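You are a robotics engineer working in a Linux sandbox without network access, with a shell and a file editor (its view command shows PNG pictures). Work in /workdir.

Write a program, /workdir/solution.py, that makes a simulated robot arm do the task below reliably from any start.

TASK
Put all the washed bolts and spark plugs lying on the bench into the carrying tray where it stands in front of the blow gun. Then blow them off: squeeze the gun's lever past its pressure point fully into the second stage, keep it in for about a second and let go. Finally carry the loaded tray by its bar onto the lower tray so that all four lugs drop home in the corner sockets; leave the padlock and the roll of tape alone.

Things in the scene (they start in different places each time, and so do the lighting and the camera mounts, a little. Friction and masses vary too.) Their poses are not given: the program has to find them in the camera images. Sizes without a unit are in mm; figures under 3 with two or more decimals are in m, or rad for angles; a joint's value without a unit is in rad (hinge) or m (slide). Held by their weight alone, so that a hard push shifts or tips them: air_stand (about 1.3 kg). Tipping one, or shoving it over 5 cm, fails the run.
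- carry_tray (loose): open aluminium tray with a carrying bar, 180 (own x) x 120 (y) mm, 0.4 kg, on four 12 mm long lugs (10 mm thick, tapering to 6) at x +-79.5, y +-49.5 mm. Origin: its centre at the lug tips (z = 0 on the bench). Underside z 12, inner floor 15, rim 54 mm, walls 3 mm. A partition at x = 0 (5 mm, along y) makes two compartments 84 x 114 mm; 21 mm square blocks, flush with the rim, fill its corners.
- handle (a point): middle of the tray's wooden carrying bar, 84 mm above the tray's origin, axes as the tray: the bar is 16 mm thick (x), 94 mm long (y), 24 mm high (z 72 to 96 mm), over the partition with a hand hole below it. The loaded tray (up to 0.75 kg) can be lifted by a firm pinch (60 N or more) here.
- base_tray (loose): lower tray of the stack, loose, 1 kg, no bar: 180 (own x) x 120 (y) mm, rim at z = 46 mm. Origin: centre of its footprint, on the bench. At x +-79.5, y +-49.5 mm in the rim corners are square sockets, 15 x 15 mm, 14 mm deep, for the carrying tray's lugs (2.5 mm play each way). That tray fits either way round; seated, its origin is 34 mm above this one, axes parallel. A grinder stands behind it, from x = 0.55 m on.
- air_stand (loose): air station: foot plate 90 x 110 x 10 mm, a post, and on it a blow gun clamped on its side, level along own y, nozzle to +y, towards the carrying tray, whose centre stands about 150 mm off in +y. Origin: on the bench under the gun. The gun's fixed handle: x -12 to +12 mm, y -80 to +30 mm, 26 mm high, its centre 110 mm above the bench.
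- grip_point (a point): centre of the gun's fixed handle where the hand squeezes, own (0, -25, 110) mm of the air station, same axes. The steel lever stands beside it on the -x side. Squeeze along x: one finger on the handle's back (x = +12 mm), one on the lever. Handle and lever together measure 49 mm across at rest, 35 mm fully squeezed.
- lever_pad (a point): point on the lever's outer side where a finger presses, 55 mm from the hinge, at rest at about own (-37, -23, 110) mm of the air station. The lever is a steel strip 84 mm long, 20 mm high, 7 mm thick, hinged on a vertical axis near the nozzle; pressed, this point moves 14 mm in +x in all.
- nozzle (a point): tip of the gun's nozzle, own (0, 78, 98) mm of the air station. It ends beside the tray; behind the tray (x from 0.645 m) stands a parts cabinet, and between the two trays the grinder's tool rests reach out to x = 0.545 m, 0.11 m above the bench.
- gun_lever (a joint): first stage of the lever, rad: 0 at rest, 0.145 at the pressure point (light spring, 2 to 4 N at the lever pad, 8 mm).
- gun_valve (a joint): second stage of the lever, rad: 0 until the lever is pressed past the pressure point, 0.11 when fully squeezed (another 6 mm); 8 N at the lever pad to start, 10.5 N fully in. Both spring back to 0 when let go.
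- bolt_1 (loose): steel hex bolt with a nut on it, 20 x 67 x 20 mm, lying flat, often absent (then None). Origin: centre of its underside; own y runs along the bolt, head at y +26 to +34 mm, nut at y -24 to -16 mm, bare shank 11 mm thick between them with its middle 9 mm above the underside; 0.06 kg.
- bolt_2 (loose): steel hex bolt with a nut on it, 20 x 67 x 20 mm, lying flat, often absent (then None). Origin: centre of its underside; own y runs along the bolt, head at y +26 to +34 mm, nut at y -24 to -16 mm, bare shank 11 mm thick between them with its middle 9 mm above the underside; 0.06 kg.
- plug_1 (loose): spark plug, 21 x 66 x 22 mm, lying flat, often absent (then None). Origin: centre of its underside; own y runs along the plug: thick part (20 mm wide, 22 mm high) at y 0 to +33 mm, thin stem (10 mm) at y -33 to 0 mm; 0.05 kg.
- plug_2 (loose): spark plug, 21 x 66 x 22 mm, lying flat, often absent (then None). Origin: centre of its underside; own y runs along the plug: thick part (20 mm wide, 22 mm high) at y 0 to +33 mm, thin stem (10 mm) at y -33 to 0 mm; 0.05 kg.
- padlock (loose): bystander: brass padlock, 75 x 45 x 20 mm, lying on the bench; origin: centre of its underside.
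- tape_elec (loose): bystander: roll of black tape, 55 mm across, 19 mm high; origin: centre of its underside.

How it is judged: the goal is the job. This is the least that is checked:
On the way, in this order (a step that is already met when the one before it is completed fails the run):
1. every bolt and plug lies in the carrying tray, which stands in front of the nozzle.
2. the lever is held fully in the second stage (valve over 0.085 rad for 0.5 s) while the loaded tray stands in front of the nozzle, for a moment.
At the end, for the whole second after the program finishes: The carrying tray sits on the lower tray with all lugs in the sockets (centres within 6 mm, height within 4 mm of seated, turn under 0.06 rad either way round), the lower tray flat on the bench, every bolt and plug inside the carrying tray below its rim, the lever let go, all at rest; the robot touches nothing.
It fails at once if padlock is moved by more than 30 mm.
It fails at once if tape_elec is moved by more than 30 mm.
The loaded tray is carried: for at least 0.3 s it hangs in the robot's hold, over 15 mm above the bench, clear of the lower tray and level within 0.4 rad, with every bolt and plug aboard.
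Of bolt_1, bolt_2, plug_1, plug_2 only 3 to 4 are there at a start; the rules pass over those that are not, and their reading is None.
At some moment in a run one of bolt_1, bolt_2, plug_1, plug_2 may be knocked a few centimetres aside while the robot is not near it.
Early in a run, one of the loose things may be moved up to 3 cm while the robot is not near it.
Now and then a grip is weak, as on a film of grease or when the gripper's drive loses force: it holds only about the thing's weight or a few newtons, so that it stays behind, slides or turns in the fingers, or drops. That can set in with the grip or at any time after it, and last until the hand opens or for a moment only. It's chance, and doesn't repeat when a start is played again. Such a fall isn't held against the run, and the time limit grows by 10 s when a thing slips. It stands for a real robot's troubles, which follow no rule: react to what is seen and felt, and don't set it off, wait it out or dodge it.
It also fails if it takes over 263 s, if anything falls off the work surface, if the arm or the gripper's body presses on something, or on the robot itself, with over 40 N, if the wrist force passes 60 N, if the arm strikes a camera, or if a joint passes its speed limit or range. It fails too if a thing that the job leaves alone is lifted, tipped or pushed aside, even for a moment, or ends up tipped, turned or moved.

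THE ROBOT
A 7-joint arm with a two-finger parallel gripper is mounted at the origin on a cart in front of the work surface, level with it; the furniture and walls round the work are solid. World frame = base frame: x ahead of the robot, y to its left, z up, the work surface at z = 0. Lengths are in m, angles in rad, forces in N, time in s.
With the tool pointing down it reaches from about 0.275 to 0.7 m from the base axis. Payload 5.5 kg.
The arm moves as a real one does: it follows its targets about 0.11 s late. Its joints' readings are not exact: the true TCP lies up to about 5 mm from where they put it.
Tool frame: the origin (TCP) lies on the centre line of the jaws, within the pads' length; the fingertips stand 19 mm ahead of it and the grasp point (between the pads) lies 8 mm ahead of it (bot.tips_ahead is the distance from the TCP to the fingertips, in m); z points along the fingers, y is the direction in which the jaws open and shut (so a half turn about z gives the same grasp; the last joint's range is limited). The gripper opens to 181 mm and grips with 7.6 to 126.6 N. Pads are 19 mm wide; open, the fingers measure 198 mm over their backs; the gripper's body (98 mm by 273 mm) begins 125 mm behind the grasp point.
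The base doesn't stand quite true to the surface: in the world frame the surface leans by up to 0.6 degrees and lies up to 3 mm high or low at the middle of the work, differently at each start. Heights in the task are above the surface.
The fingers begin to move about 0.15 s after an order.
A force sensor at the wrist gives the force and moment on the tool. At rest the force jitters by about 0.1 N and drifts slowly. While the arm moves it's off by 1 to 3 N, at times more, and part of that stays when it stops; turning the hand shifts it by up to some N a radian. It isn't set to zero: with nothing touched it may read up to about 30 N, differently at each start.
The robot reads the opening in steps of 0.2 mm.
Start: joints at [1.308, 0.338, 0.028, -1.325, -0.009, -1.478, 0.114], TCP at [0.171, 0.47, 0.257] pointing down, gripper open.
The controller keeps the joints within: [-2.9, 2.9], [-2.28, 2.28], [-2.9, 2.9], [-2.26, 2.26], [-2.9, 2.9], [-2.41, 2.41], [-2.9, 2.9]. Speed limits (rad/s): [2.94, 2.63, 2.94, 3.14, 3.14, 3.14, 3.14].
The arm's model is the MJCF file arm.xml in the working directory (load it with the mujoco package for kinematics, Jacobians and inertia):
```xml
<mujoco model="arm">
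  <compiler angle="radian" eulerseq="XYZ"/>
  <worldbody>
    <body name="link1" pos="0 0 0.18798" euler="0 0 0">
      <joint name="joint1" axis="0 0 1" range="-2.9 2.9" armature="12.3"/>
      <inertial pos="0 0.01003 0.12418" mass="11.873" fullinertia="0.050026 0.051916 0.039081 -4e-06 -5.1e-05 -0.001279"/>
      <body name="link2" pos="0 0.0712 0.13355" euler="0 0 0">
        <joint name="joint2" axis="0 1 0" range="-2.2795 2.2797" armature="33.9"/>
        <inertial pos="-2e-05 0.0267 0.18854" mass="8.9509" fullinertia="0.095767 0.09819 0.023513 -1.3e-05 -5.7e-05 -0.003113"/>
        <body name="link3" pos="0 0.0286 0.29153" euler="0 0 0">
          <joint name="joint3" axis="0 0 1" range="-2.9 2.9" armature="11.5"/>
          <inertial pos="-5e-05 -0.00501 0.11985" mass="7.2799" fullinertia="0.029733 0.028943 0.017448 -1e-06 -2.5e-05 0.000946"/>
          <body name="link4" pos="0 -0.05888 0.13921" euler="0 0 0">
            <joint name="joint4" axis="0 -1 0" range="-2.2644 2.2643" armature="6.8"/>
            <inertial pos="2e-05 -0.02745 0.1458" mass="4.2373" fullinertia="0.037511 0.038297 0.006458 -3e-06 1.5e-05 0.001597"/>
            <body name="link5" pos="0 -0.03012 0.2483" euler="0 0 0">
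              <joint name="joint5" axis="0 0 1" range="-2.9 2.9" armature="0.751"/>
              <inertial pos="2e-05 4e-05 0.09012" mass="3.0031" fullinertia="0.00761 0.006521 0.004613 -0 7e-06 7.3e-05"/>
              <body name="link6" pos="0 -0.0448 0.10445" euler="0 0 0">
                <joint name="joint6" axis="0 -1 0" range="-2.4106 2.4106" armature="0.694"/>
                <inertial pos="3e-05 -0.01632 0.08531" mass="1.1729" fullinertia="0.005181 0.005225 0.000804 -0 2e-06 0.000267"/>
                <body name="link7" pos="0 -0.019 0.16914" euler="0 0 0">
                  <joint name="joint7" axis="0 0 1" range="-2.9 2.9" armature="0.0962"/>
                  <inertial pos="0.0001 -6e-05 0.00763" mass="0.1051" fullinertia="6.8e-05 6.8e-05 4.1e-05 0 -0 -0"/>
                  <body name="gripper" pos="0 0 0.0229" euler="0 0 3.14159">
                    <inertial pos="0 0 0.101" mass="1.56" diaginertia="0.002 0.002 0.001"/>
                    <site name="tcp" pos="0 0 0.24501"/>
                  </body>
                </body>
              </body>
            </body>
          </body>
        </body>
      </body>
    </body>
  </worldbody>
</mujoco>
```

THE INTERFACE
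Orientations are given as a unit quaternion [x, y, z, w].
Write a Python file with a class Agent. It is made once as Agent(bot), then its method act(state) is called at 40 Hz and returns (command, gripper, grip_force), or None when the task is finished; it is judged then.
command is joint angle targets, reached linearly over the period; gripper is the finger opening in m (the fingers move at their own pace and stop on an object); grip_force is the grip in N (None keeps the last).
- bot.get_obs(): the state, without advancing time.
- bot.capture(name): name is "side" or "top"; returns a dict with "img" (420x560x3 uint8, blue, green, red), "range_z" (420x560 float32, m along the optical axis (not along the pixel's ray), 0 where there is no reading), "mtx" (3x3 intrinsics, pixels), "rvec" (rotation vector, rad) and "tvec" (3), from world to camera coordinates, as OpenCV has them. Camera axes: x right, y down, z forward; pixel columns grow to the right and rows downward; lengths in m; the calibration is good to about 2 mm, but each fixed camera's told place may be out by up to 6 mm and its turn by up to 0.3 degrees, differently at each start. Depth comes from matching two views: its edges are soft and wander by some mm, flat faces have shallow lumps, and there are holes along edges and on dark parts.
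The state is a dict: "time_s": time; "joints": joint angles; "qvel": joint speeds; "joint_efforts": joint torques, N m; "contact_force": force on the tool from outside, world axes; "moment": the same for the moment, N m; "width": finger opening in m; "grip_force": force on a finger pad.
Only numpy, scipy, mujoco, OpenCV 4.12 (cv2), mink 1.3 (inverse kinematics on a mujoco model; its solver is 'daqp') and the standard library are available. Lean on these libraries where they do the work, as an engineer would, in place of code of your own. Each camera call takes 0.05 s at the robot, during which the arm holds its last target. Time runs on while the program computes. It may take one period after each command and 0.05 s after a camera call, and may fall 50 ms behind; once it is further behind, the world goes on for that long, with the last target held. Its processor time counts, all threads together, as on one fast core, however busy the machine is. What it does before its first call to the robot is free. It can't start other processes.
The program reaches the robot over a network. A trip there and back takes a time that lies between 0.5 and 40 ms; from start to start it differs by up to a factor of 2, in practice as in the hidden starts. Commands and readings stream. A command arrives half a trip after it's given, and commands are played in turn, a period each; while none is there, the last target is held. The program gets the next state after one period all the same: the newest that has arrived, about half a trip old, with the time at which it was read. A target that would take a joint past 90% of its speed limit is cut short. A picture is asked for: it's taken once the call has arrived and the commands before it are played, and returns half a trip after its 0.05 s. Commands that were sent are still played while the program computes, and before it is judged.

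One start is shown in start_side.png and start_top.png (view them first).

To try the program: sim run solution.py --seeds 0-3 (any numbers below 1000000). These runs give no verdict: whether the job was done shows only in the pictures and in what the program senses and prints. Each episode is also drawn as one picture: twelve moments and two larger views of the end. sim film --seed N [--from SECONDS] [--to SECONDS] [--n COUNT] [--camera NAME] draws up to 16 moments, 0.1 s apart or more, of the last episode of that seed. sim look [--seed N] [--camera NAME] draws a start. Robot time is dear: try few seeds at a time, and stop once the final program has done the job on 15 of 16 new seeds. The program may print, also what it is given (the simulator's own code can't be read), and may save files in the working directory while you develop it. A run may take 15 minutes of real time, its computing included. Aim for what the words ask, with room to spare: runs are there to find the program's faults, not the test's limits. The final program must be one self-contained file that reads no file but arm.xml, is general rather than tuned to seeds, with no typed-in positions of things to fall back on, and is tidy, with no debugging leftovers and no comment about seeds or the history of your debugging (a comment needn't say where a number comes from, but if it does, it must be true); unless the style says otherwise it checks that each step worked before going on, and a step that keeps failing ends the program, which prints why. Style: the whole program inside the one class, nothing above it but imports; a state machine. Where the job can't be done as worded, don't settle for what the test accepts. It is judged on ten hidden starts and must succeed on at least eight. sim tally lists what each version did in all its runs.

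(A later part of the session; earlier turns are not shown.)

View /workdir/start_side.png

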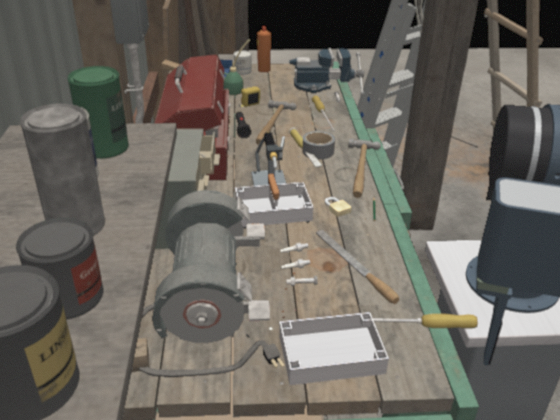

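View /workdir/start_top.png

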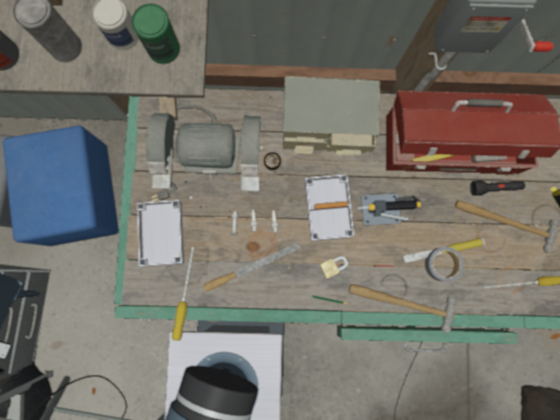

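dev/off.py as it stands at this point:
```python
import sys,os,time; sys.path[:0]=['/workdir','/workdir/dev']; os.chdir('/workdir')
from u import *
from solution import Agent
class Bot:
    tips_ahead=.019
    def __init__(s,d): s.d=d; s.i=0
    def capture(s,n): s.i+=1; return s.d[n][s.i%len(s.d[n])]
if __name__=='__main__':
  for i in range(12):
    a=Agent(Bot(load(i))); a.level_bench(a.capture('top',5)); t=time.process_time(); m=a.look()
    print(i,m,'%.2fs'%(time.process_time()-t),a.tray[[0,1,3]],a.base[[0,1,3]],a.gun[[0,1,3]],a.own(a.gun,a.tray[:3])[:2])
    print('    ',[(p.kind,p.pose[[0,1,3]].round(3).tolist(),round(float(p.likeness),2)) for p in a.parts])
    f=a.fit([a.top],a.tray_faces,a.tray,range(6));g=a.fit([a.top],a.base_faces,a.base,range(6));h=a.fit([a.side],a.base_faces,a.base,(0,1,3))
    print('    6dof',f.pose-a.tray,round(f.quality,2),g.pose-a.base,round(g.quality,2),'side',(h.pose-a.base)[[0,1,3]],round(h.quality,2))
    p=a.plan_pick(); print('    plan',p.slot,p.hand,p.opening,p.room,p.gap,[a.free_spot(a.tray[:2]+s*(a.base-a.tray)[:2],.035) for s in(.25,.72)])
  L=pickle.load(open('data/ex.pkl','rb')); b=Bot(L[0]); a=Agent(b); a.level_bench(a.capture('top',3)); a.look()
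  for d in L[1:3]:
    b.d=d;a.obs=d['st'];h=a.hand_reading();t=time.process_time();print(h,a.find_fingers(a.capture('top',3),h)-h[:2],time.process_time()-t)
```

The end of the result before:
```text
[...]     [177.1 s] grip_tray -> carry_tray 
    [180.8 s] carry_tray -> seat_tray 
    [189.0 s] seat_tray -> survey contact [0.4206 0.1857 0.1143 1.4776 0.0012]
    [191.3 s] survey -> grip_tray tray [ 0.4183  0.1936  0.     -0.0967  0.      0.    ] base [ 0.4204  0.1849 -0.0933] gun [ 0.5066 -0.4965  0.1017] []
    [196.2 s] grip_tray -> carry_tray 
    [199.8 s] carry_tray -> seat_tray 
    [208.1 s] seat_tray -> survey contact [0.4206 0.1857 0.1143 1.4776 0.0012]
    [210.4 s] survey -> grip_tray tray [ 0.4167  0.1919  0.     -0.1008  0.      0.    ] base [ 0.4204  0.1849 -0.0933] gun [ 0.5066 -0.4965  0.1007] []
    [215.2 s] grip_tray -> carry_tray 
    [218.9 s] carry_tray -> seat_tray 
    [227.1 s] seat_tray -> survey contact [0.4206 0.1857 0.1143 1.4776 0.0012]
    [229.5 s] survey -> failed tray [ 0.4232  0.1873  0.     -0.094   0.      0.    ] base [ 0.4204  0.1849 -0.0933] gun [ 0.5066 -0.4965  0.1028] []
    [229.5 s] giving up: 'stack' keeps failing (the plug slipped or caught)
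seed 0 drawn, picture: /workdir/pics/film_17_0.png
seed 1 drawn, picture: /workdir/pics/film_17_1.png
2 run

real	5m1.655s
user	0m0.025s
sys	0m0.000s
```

```bash
cd /workdir; cat > dev/v.py <<'E'
from off import *
from types import SimpleNamespace as NS
import glob
def views(tag,pat='*'):
    out=[]
    for f in sorted(glob.glob(f'data/{tag}/{pat}.pkl')):
        v=NS(**pickle.load(open(f,'rb'))); v.img=v.img.astype(np.float32); v.points=v.points.astype(float); v.name=os.path.basename(f)[:-4]; out.append(v)
    return out
def crop(v,p,r=45,k=4.4,h=False):
    u=Agent.project(v,np.array(p)); o=u-r
    src=hc(v.points[...,2],0,.1) if h else v.img.astype(np.uint8)
    im=cv2.warpAffine(src,np.array([[k,0,-k*o[0]],[0,k,-k*o[1]]]),(int(2*r*k),)*2,flags=cv2.INTER_CUBIC)
    cv2.putText(im,v.name+' %.0fs'%v.obs['time_s'],(3,14),0,.5,(0,255,255),1); return im
def sheet(L,f,n=5):
    L=[cv2.resize(x,L[0].shape[1::-1]) for x in L]; L=L+[L[0]*0]*(-len(L)%n); cv2.imwrite(f,np.vstack([np.hstack(L[i:i+n]) for i in range(0,len(L),n)]))
E
cat > dev/g.py <<'E'
from v import *
S=views('r45420','*survey_top'); L=[crop(v,w.tray[:3]+[0,0,.04]) for v,w in zip(S[1:],S[2:])][:11]
L=[L[i] for i in(1,2,4,5,6,7,8,9)]+[crop(S[7],S[8].tray[:3]+[0,0,.04],h=True)]+[crop(views('r45420','*survey_side')[7],S[8].tray[:3])]
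L+=[crop(v,v.base[:3]+[0,0,.08],r,4.4*45/r) for v,r in zip(views('r45420','*seat*')[:4],(45,80,45,80))]+[crop(views('r45420','*survey_side')[9],S[8].base[:3]+[0,0,.05],80,2.5)]
sheet(L,'pics/g.png')
G=np.load('data/r45420/log.npy');np.set_printoptions(precision=1,linewidth=200)
for t0,t1,k in((124.5,129.5,6),(139,151,12)):
  g=G[(G[:,0]>t0)&(G[:,0]<t1)]; print(np.c_[g[:,0],g[:,6:9]*1e3,g[:,11:14]-g[0,11:14],g[:,14]*1e3,g[:,15],g[:,16]*1e3][::k])
E
python dev/g.py
```

View /workdir/pics/g.png

```text
[[ 124.5  495.4 -497.5  107.5    0.     0.     0.    79.     0.    79. ]
 [ 124.7  495.4 -497.5  103.9   -0.8    0.3   -0.2   79.     0.    79. ]
 [ 124.8  495.1 -497.3  100.9   -0.3   -0.    -0.1   79.     0.    79. ]
 [ 125.   495.2 -497.4  100.8   -0.3   -0.3    0.1   79.     0.    73.2]
 [ 125.1  495.3 -497.4  100.8   -0.3   -0.4    0.    75.7    0.    67.4]
 [ 125.3  495.3 -497.4  100.8   -0.5   -0.3   -0.    70.1    0.    61.7]
 [ 125.4  495.3 -497.4  100.8   -0.4   -0.3    0.1   64.3    0.    55.9]
 [ 125.6  495.3 -497.4  100.8   -0.2   -0.2   -0.    58.5    0.    52.1]
 [ 125.7  495.3 -497.4  100.8    1.9   -0.3   -0.3   53.5    1.    49.3]
 [ 125.9  496.3 -498.7  102.6   -1.2    0.1   -0.1   50.6    0.4   46.5]
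 [ 126.   497.3 -499.9  103.4    2.4    1.1    3.7   47.9    3.5   43.8]
 [ 126.2  498.7 -499.8  102.2    0.5   -2.     5.3   45.1    3.3   41. ]
 [ 126.3  500.1 -499.6  101.9    0.3   -2.9    4.    42.4    4.    38.2]
 [ 126.5  501.4 -499.1  101.8   -1.2   -3.3    7.2   39.7    8.    35.5]
 [ 126.6  502.9 -498.7  101.7   -1.3   -3.6    9.2   36.9    9.     0. ]
 [ 126.8  503.5 -498.6  101.7   -0.4   -2.8    7.6   33.6   29.8    0. ]
 [ 126.9  503.5 -498.6  101.7   -0.4   -2.9    7.5   33.6   29.8    0. ]
 [ 127.1  503.5 -498.6  101.7   -0.5   -2.9    7.5   33.6   29.8    0. ]
 [ 127.2  503.5 -498.6  101.7   -0.4   -2.8    7.6   33.6   29.8    0. ]
 [ 127.4  503.5 -498.6  101.7   -0.4   -2.9    7.5   33.6   29.8    0. ]
 [ 127.5  503.5 -498.6  101.7   -0.5   -3.     7.4   33.6   29.8    0. ]
 [ 127.7  503.5 -498.6  101.7   -0.4   -2.8    7.4   33.6   29.8    0. ]
 [ 127.8  503.5 -498.6  101.7   -0.5   -3.     7.5   33.6   29.8   37.3]
 [ 128.   503.4 -498.6  101.7   -3.8   -0.6    6.2   36.2    7.6   40.1]
 [ 128.1  502.2 -497.6  100.3   -1.4   -4.1   13.4   39.1    7.6   42.8]
 [ 128.3  501.3 -496.7   99.9   -1.7   -2.6    5.1   41.6    3.1   45.6]
 [ 128.4  500.  -495.8   99.2   -2.     0.4    3.3   44.4    2.1   48.4]
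 [ 128.6  498.  -496.4   99.6    0.7    1.    -3.5   47.1    2.7   51.2]
 [ 128.7  495.8 -497.5  100.6    1.1    0.4   -1.1   50.     0.7   79. ]
 [ 128.9  494.6 -498.2  101.6   -0.5    0.3    0.1   53.4    0.    79. ]
 [ 129.   494.6 -498.4  101.6   -0.3   -0.2   -0.1   75.7    0.    79. ]
 [ 129.2  494.6 -498.4  101.5   -0.3   -0.1   -0.    78.9    0.    79. ]
 [ 129.3  494.5 -498.4  101.4   -0.3   -0.1   -0.3   79.     0.    79. ]
 [ 129.5  494.5 -498.4  101.4    0.1   -0.8   -0.3   79.     0.    79. ]]
[[ 139.   530.9 -369.5   73.4    0.     0.     0.    40.     0.    40. ]
 [ 139.3  530.7 -369.4   69.7    0.2   -0.2   -0.5   40.     0.    35.2]
 [ 139.6  530.7 -369.4   69.7    0.2   -0.3   -0.2   32.1    0.    23.6]
 [ 139.9  530.8 -369.4   69.7    1.5   -0.2   -0.2   20.5    0.5    0. ]
 [ 140.2  530.8 -369.5   69.7   -0.6   -0.6    0.7   15.5  100.     0. ]
 [ 140.5  527.5 -367.5   71.2   -1.1    0.2   -9.    15.5  100.     0. ]
 [ 140.8  530.5 -369.3  103.2    0.4   -0.4   -5.3   15.5  100.     0. ]
 [ 141.1  526.8 -365.6  105.1    0.2   -0.7   -5.6   15.5  100.     0. ]
 [ 141.4  514.1 -339.2  105.2    0.9   -0.3   -5.6   15.5  100.     0. ]
 [ 141.7  491.9 -295.1  105.7    0.9   -0.4   -5.9   15.5  100.     0. ]
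 [ 142.   466.  -243.6  106.3    1.    -0.    -6.    15.5  100.     0. ]
 [ 142.3  443.9 -199.6  106.7    1.3   -0.    -5.5   15.5  100.     0. ]
 [ 142.6  431.7 -173.3  105.8    0.9    0.3   -5.8   15.5  100.     0. ]
 [ 142.9  428.8 -167.1  104.9    0.    -0.4   -6.2   15.5  100.     0. ]
 [ 143.2  428.1 -162.9  104.6    0.8   -0.9   -6.2   15.5  100.     0. ]
 [ 143.5  425.1 -136.3  105.    -1.    -1.6   -6.9   15.5  100.     0. ]
 [ 143.8  419.8  -86.6  105.3    0.9   -0.    -7.7   15.5  100.     0. ]
 [ 144.1  413.5  -29.2  105.5   -0.1    0.4   -6.5   15.5  100.     0. ]
 [ 144.4  408.5   15.6  105.5   -0.4    0.8   -5.7   15.5  100.     0. ]
 [ 144.7  406.6   34.   105.2   -0.6    0.5   -6.1   15.5  100.     0. ]
 [ 145.   402.3   34.4  107.8   -1.8   -1.1   -9.2   15.5  100.     0. ]
 [ 145.3  406.2   35.4  132.2    0.    -0.9   -6.1   15.5  100.     0. ]
 [ 145.6  408.3   51.1  133.3    0.1   -0.9   -5.9   15.5  100.     0. ]
 [ 145.9  412.5   98.6  132.4    0.2   -1.2   -5.7   15.5  100.     0. ]
 [ 146.2  417.5  153.5  132.3    0.7    0.3   -5.7   15.5  100.     0. ]
 [ 146.5  420.1  182.2  131.8    0.3    0.3   -5.7   15.5  100.     0. ]
 [ 146.8  420.4  184.3  132.     0.    -0.5   -6.    15.5  100.     0. ]
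 [ 147.1  420.4  184.3  132.     0.    -0.5   -6.1   15.5  100.     0. ]
 [ 147.8  423.7  186.3  130.3    1.7    0.1   -5.5   15.5  100.     0. ]
 [ 148.1  420.8  185.2  122.     0.1   -0.3   -5.8   15.5  100.     0. ]
 [ 148.4  420.3  184.9  121.     0.1   -0.5   -6.    15.5  100.     0. ]
 [ 148.7  420.3  185.5  120.2    0.1   -0.4   -6.    15.5  100.     0. ]
 [ 149.   420.5  185.6  119.5   -0.3   -0.3   -6.    15.5  100.     0. ]
 [ 149.3  420.2  185.4  117.6    0.1   -0.4   -5.9   15.5  100.     0. ]
 [ 149.6  420.2  185.4  116.4   -0.1   -0.4   -5.7   15.5  100.     0. ]
 [ 149.9  420.3  185.5  115.2    0.2    0.    -4.4   15.5  100.     0. ]
 [ 150.2  420.7  185.7  114.3   -0.4    2.8    1.8   15.5  100.     0. ]
 [ 150.5  420.2  185.4  114.2    2.3    4.8    2.3   15.5  100.    40. ]
 [ 150.8  418.7  184.6  114.2    0.    -0.2   -0.4   39.8    0.    40. ]]
```

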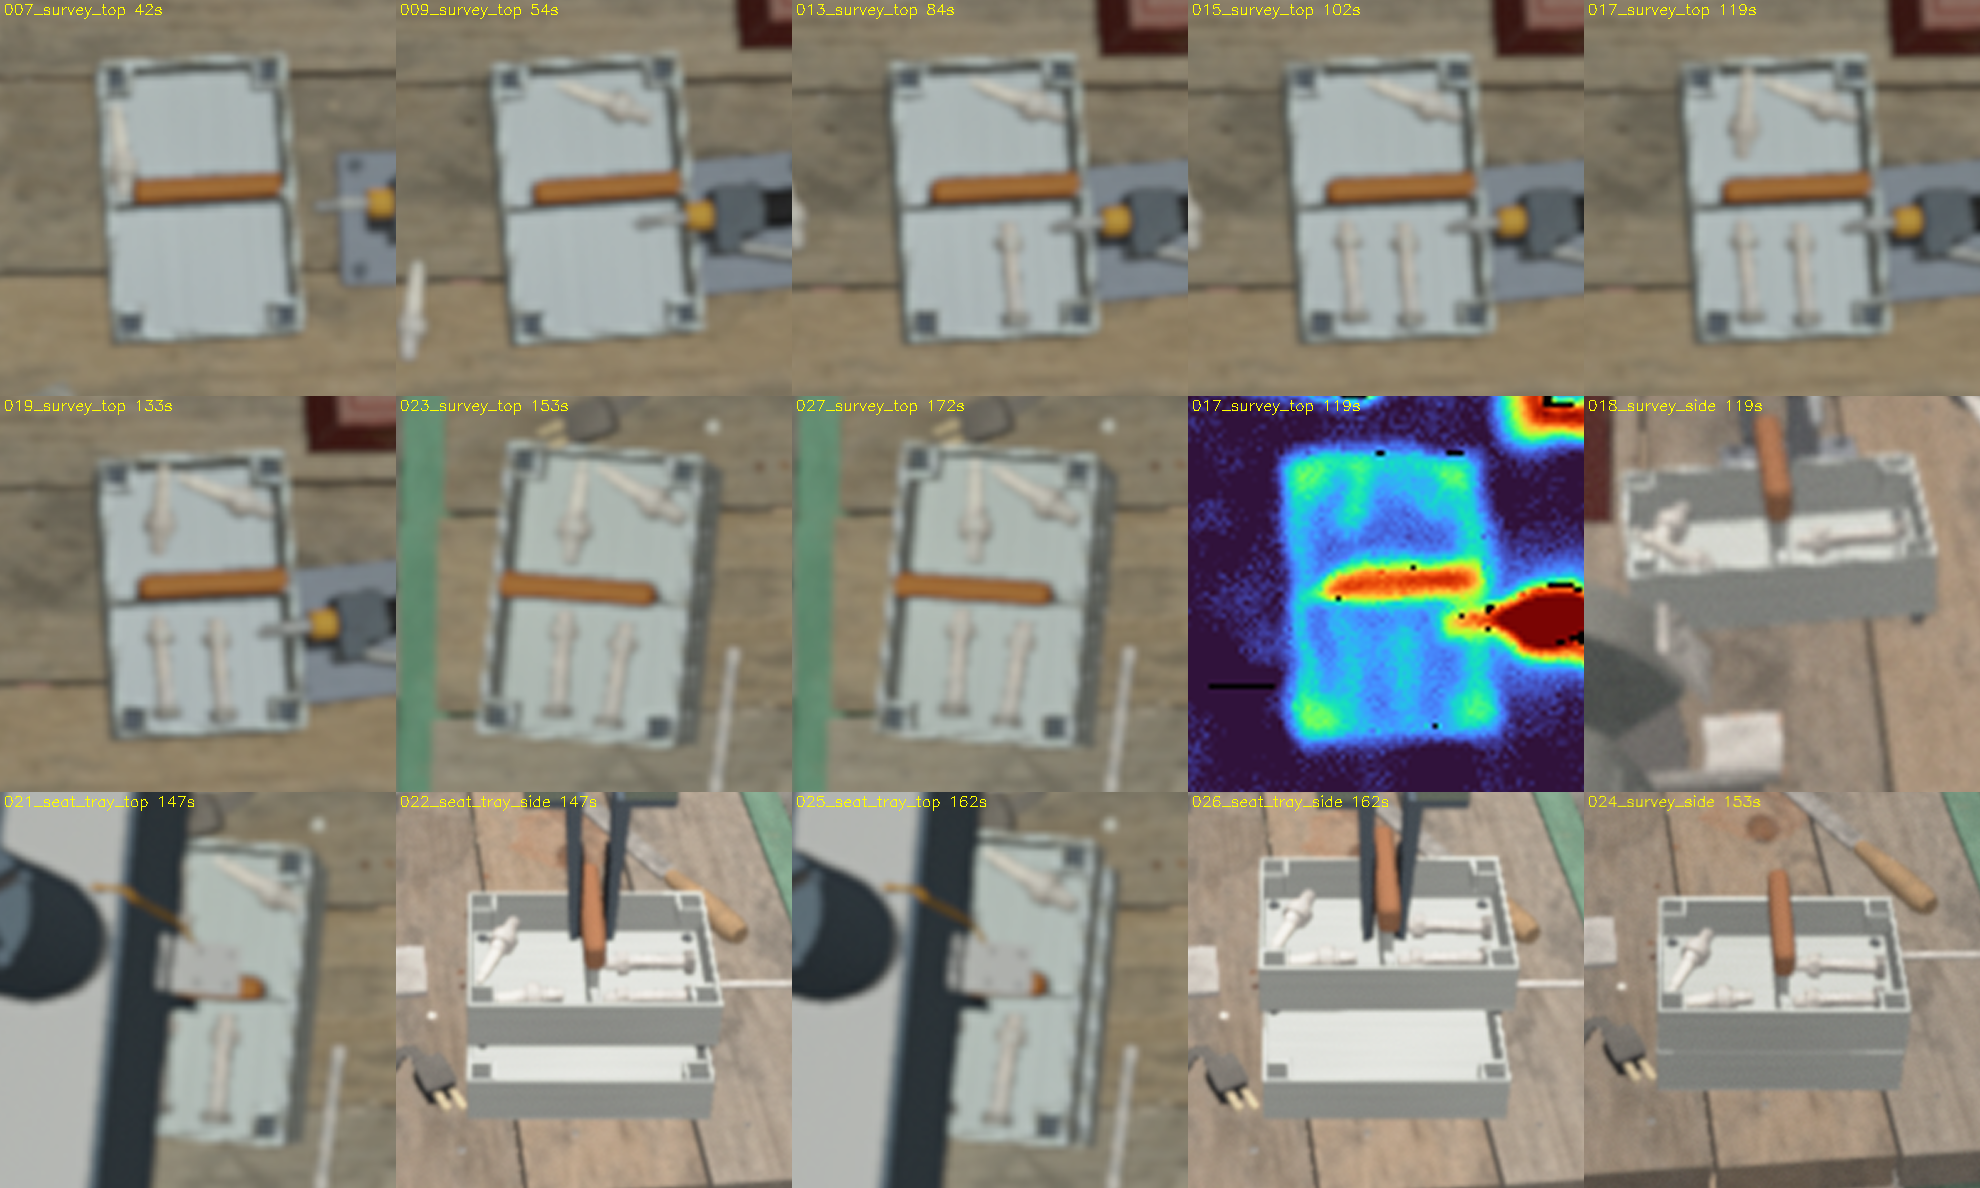

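```bash
cd /workdir; cat > dev/h.py <<'E'
from v import *
a=Agent(None); L=[]
for tag,idx in(('r45420',(1,2,3,7)),('r62023',(1,2,4,10))):
  S=views(tag,'*survey_top')
  for i in idx:
    v=a.top=S[i]; pose=a.find_tray()
    mix=a.draw(v,a.tray_faces,pose,np.array([0,0]),np.array([560,420])); m=mix[...,7]<.99
    col=np.linalg.lstsq(mix[m],v.img[m],rcond=1e-3)[0]; col[0]=np.median(v.img[mix[...,0]>.99],0)
    r=NS(**vars(v)); r.img=np.clip(np.repeat(np.linalg.norm(v.img-mix@col,axis=2,keepdims=True),3,2)*6,0,255); r.img[...,:2]*=(mix[...,:1]>.97)
    p=pose[:3]+[0,0,.04]; L+=[crop(v,p,38),crop(r,p,38),crop(v,p,38,h=True)]
sheet(L,'pics/g.png',6)
E
python dev/h.py
```

View /workdir/pics/g.png

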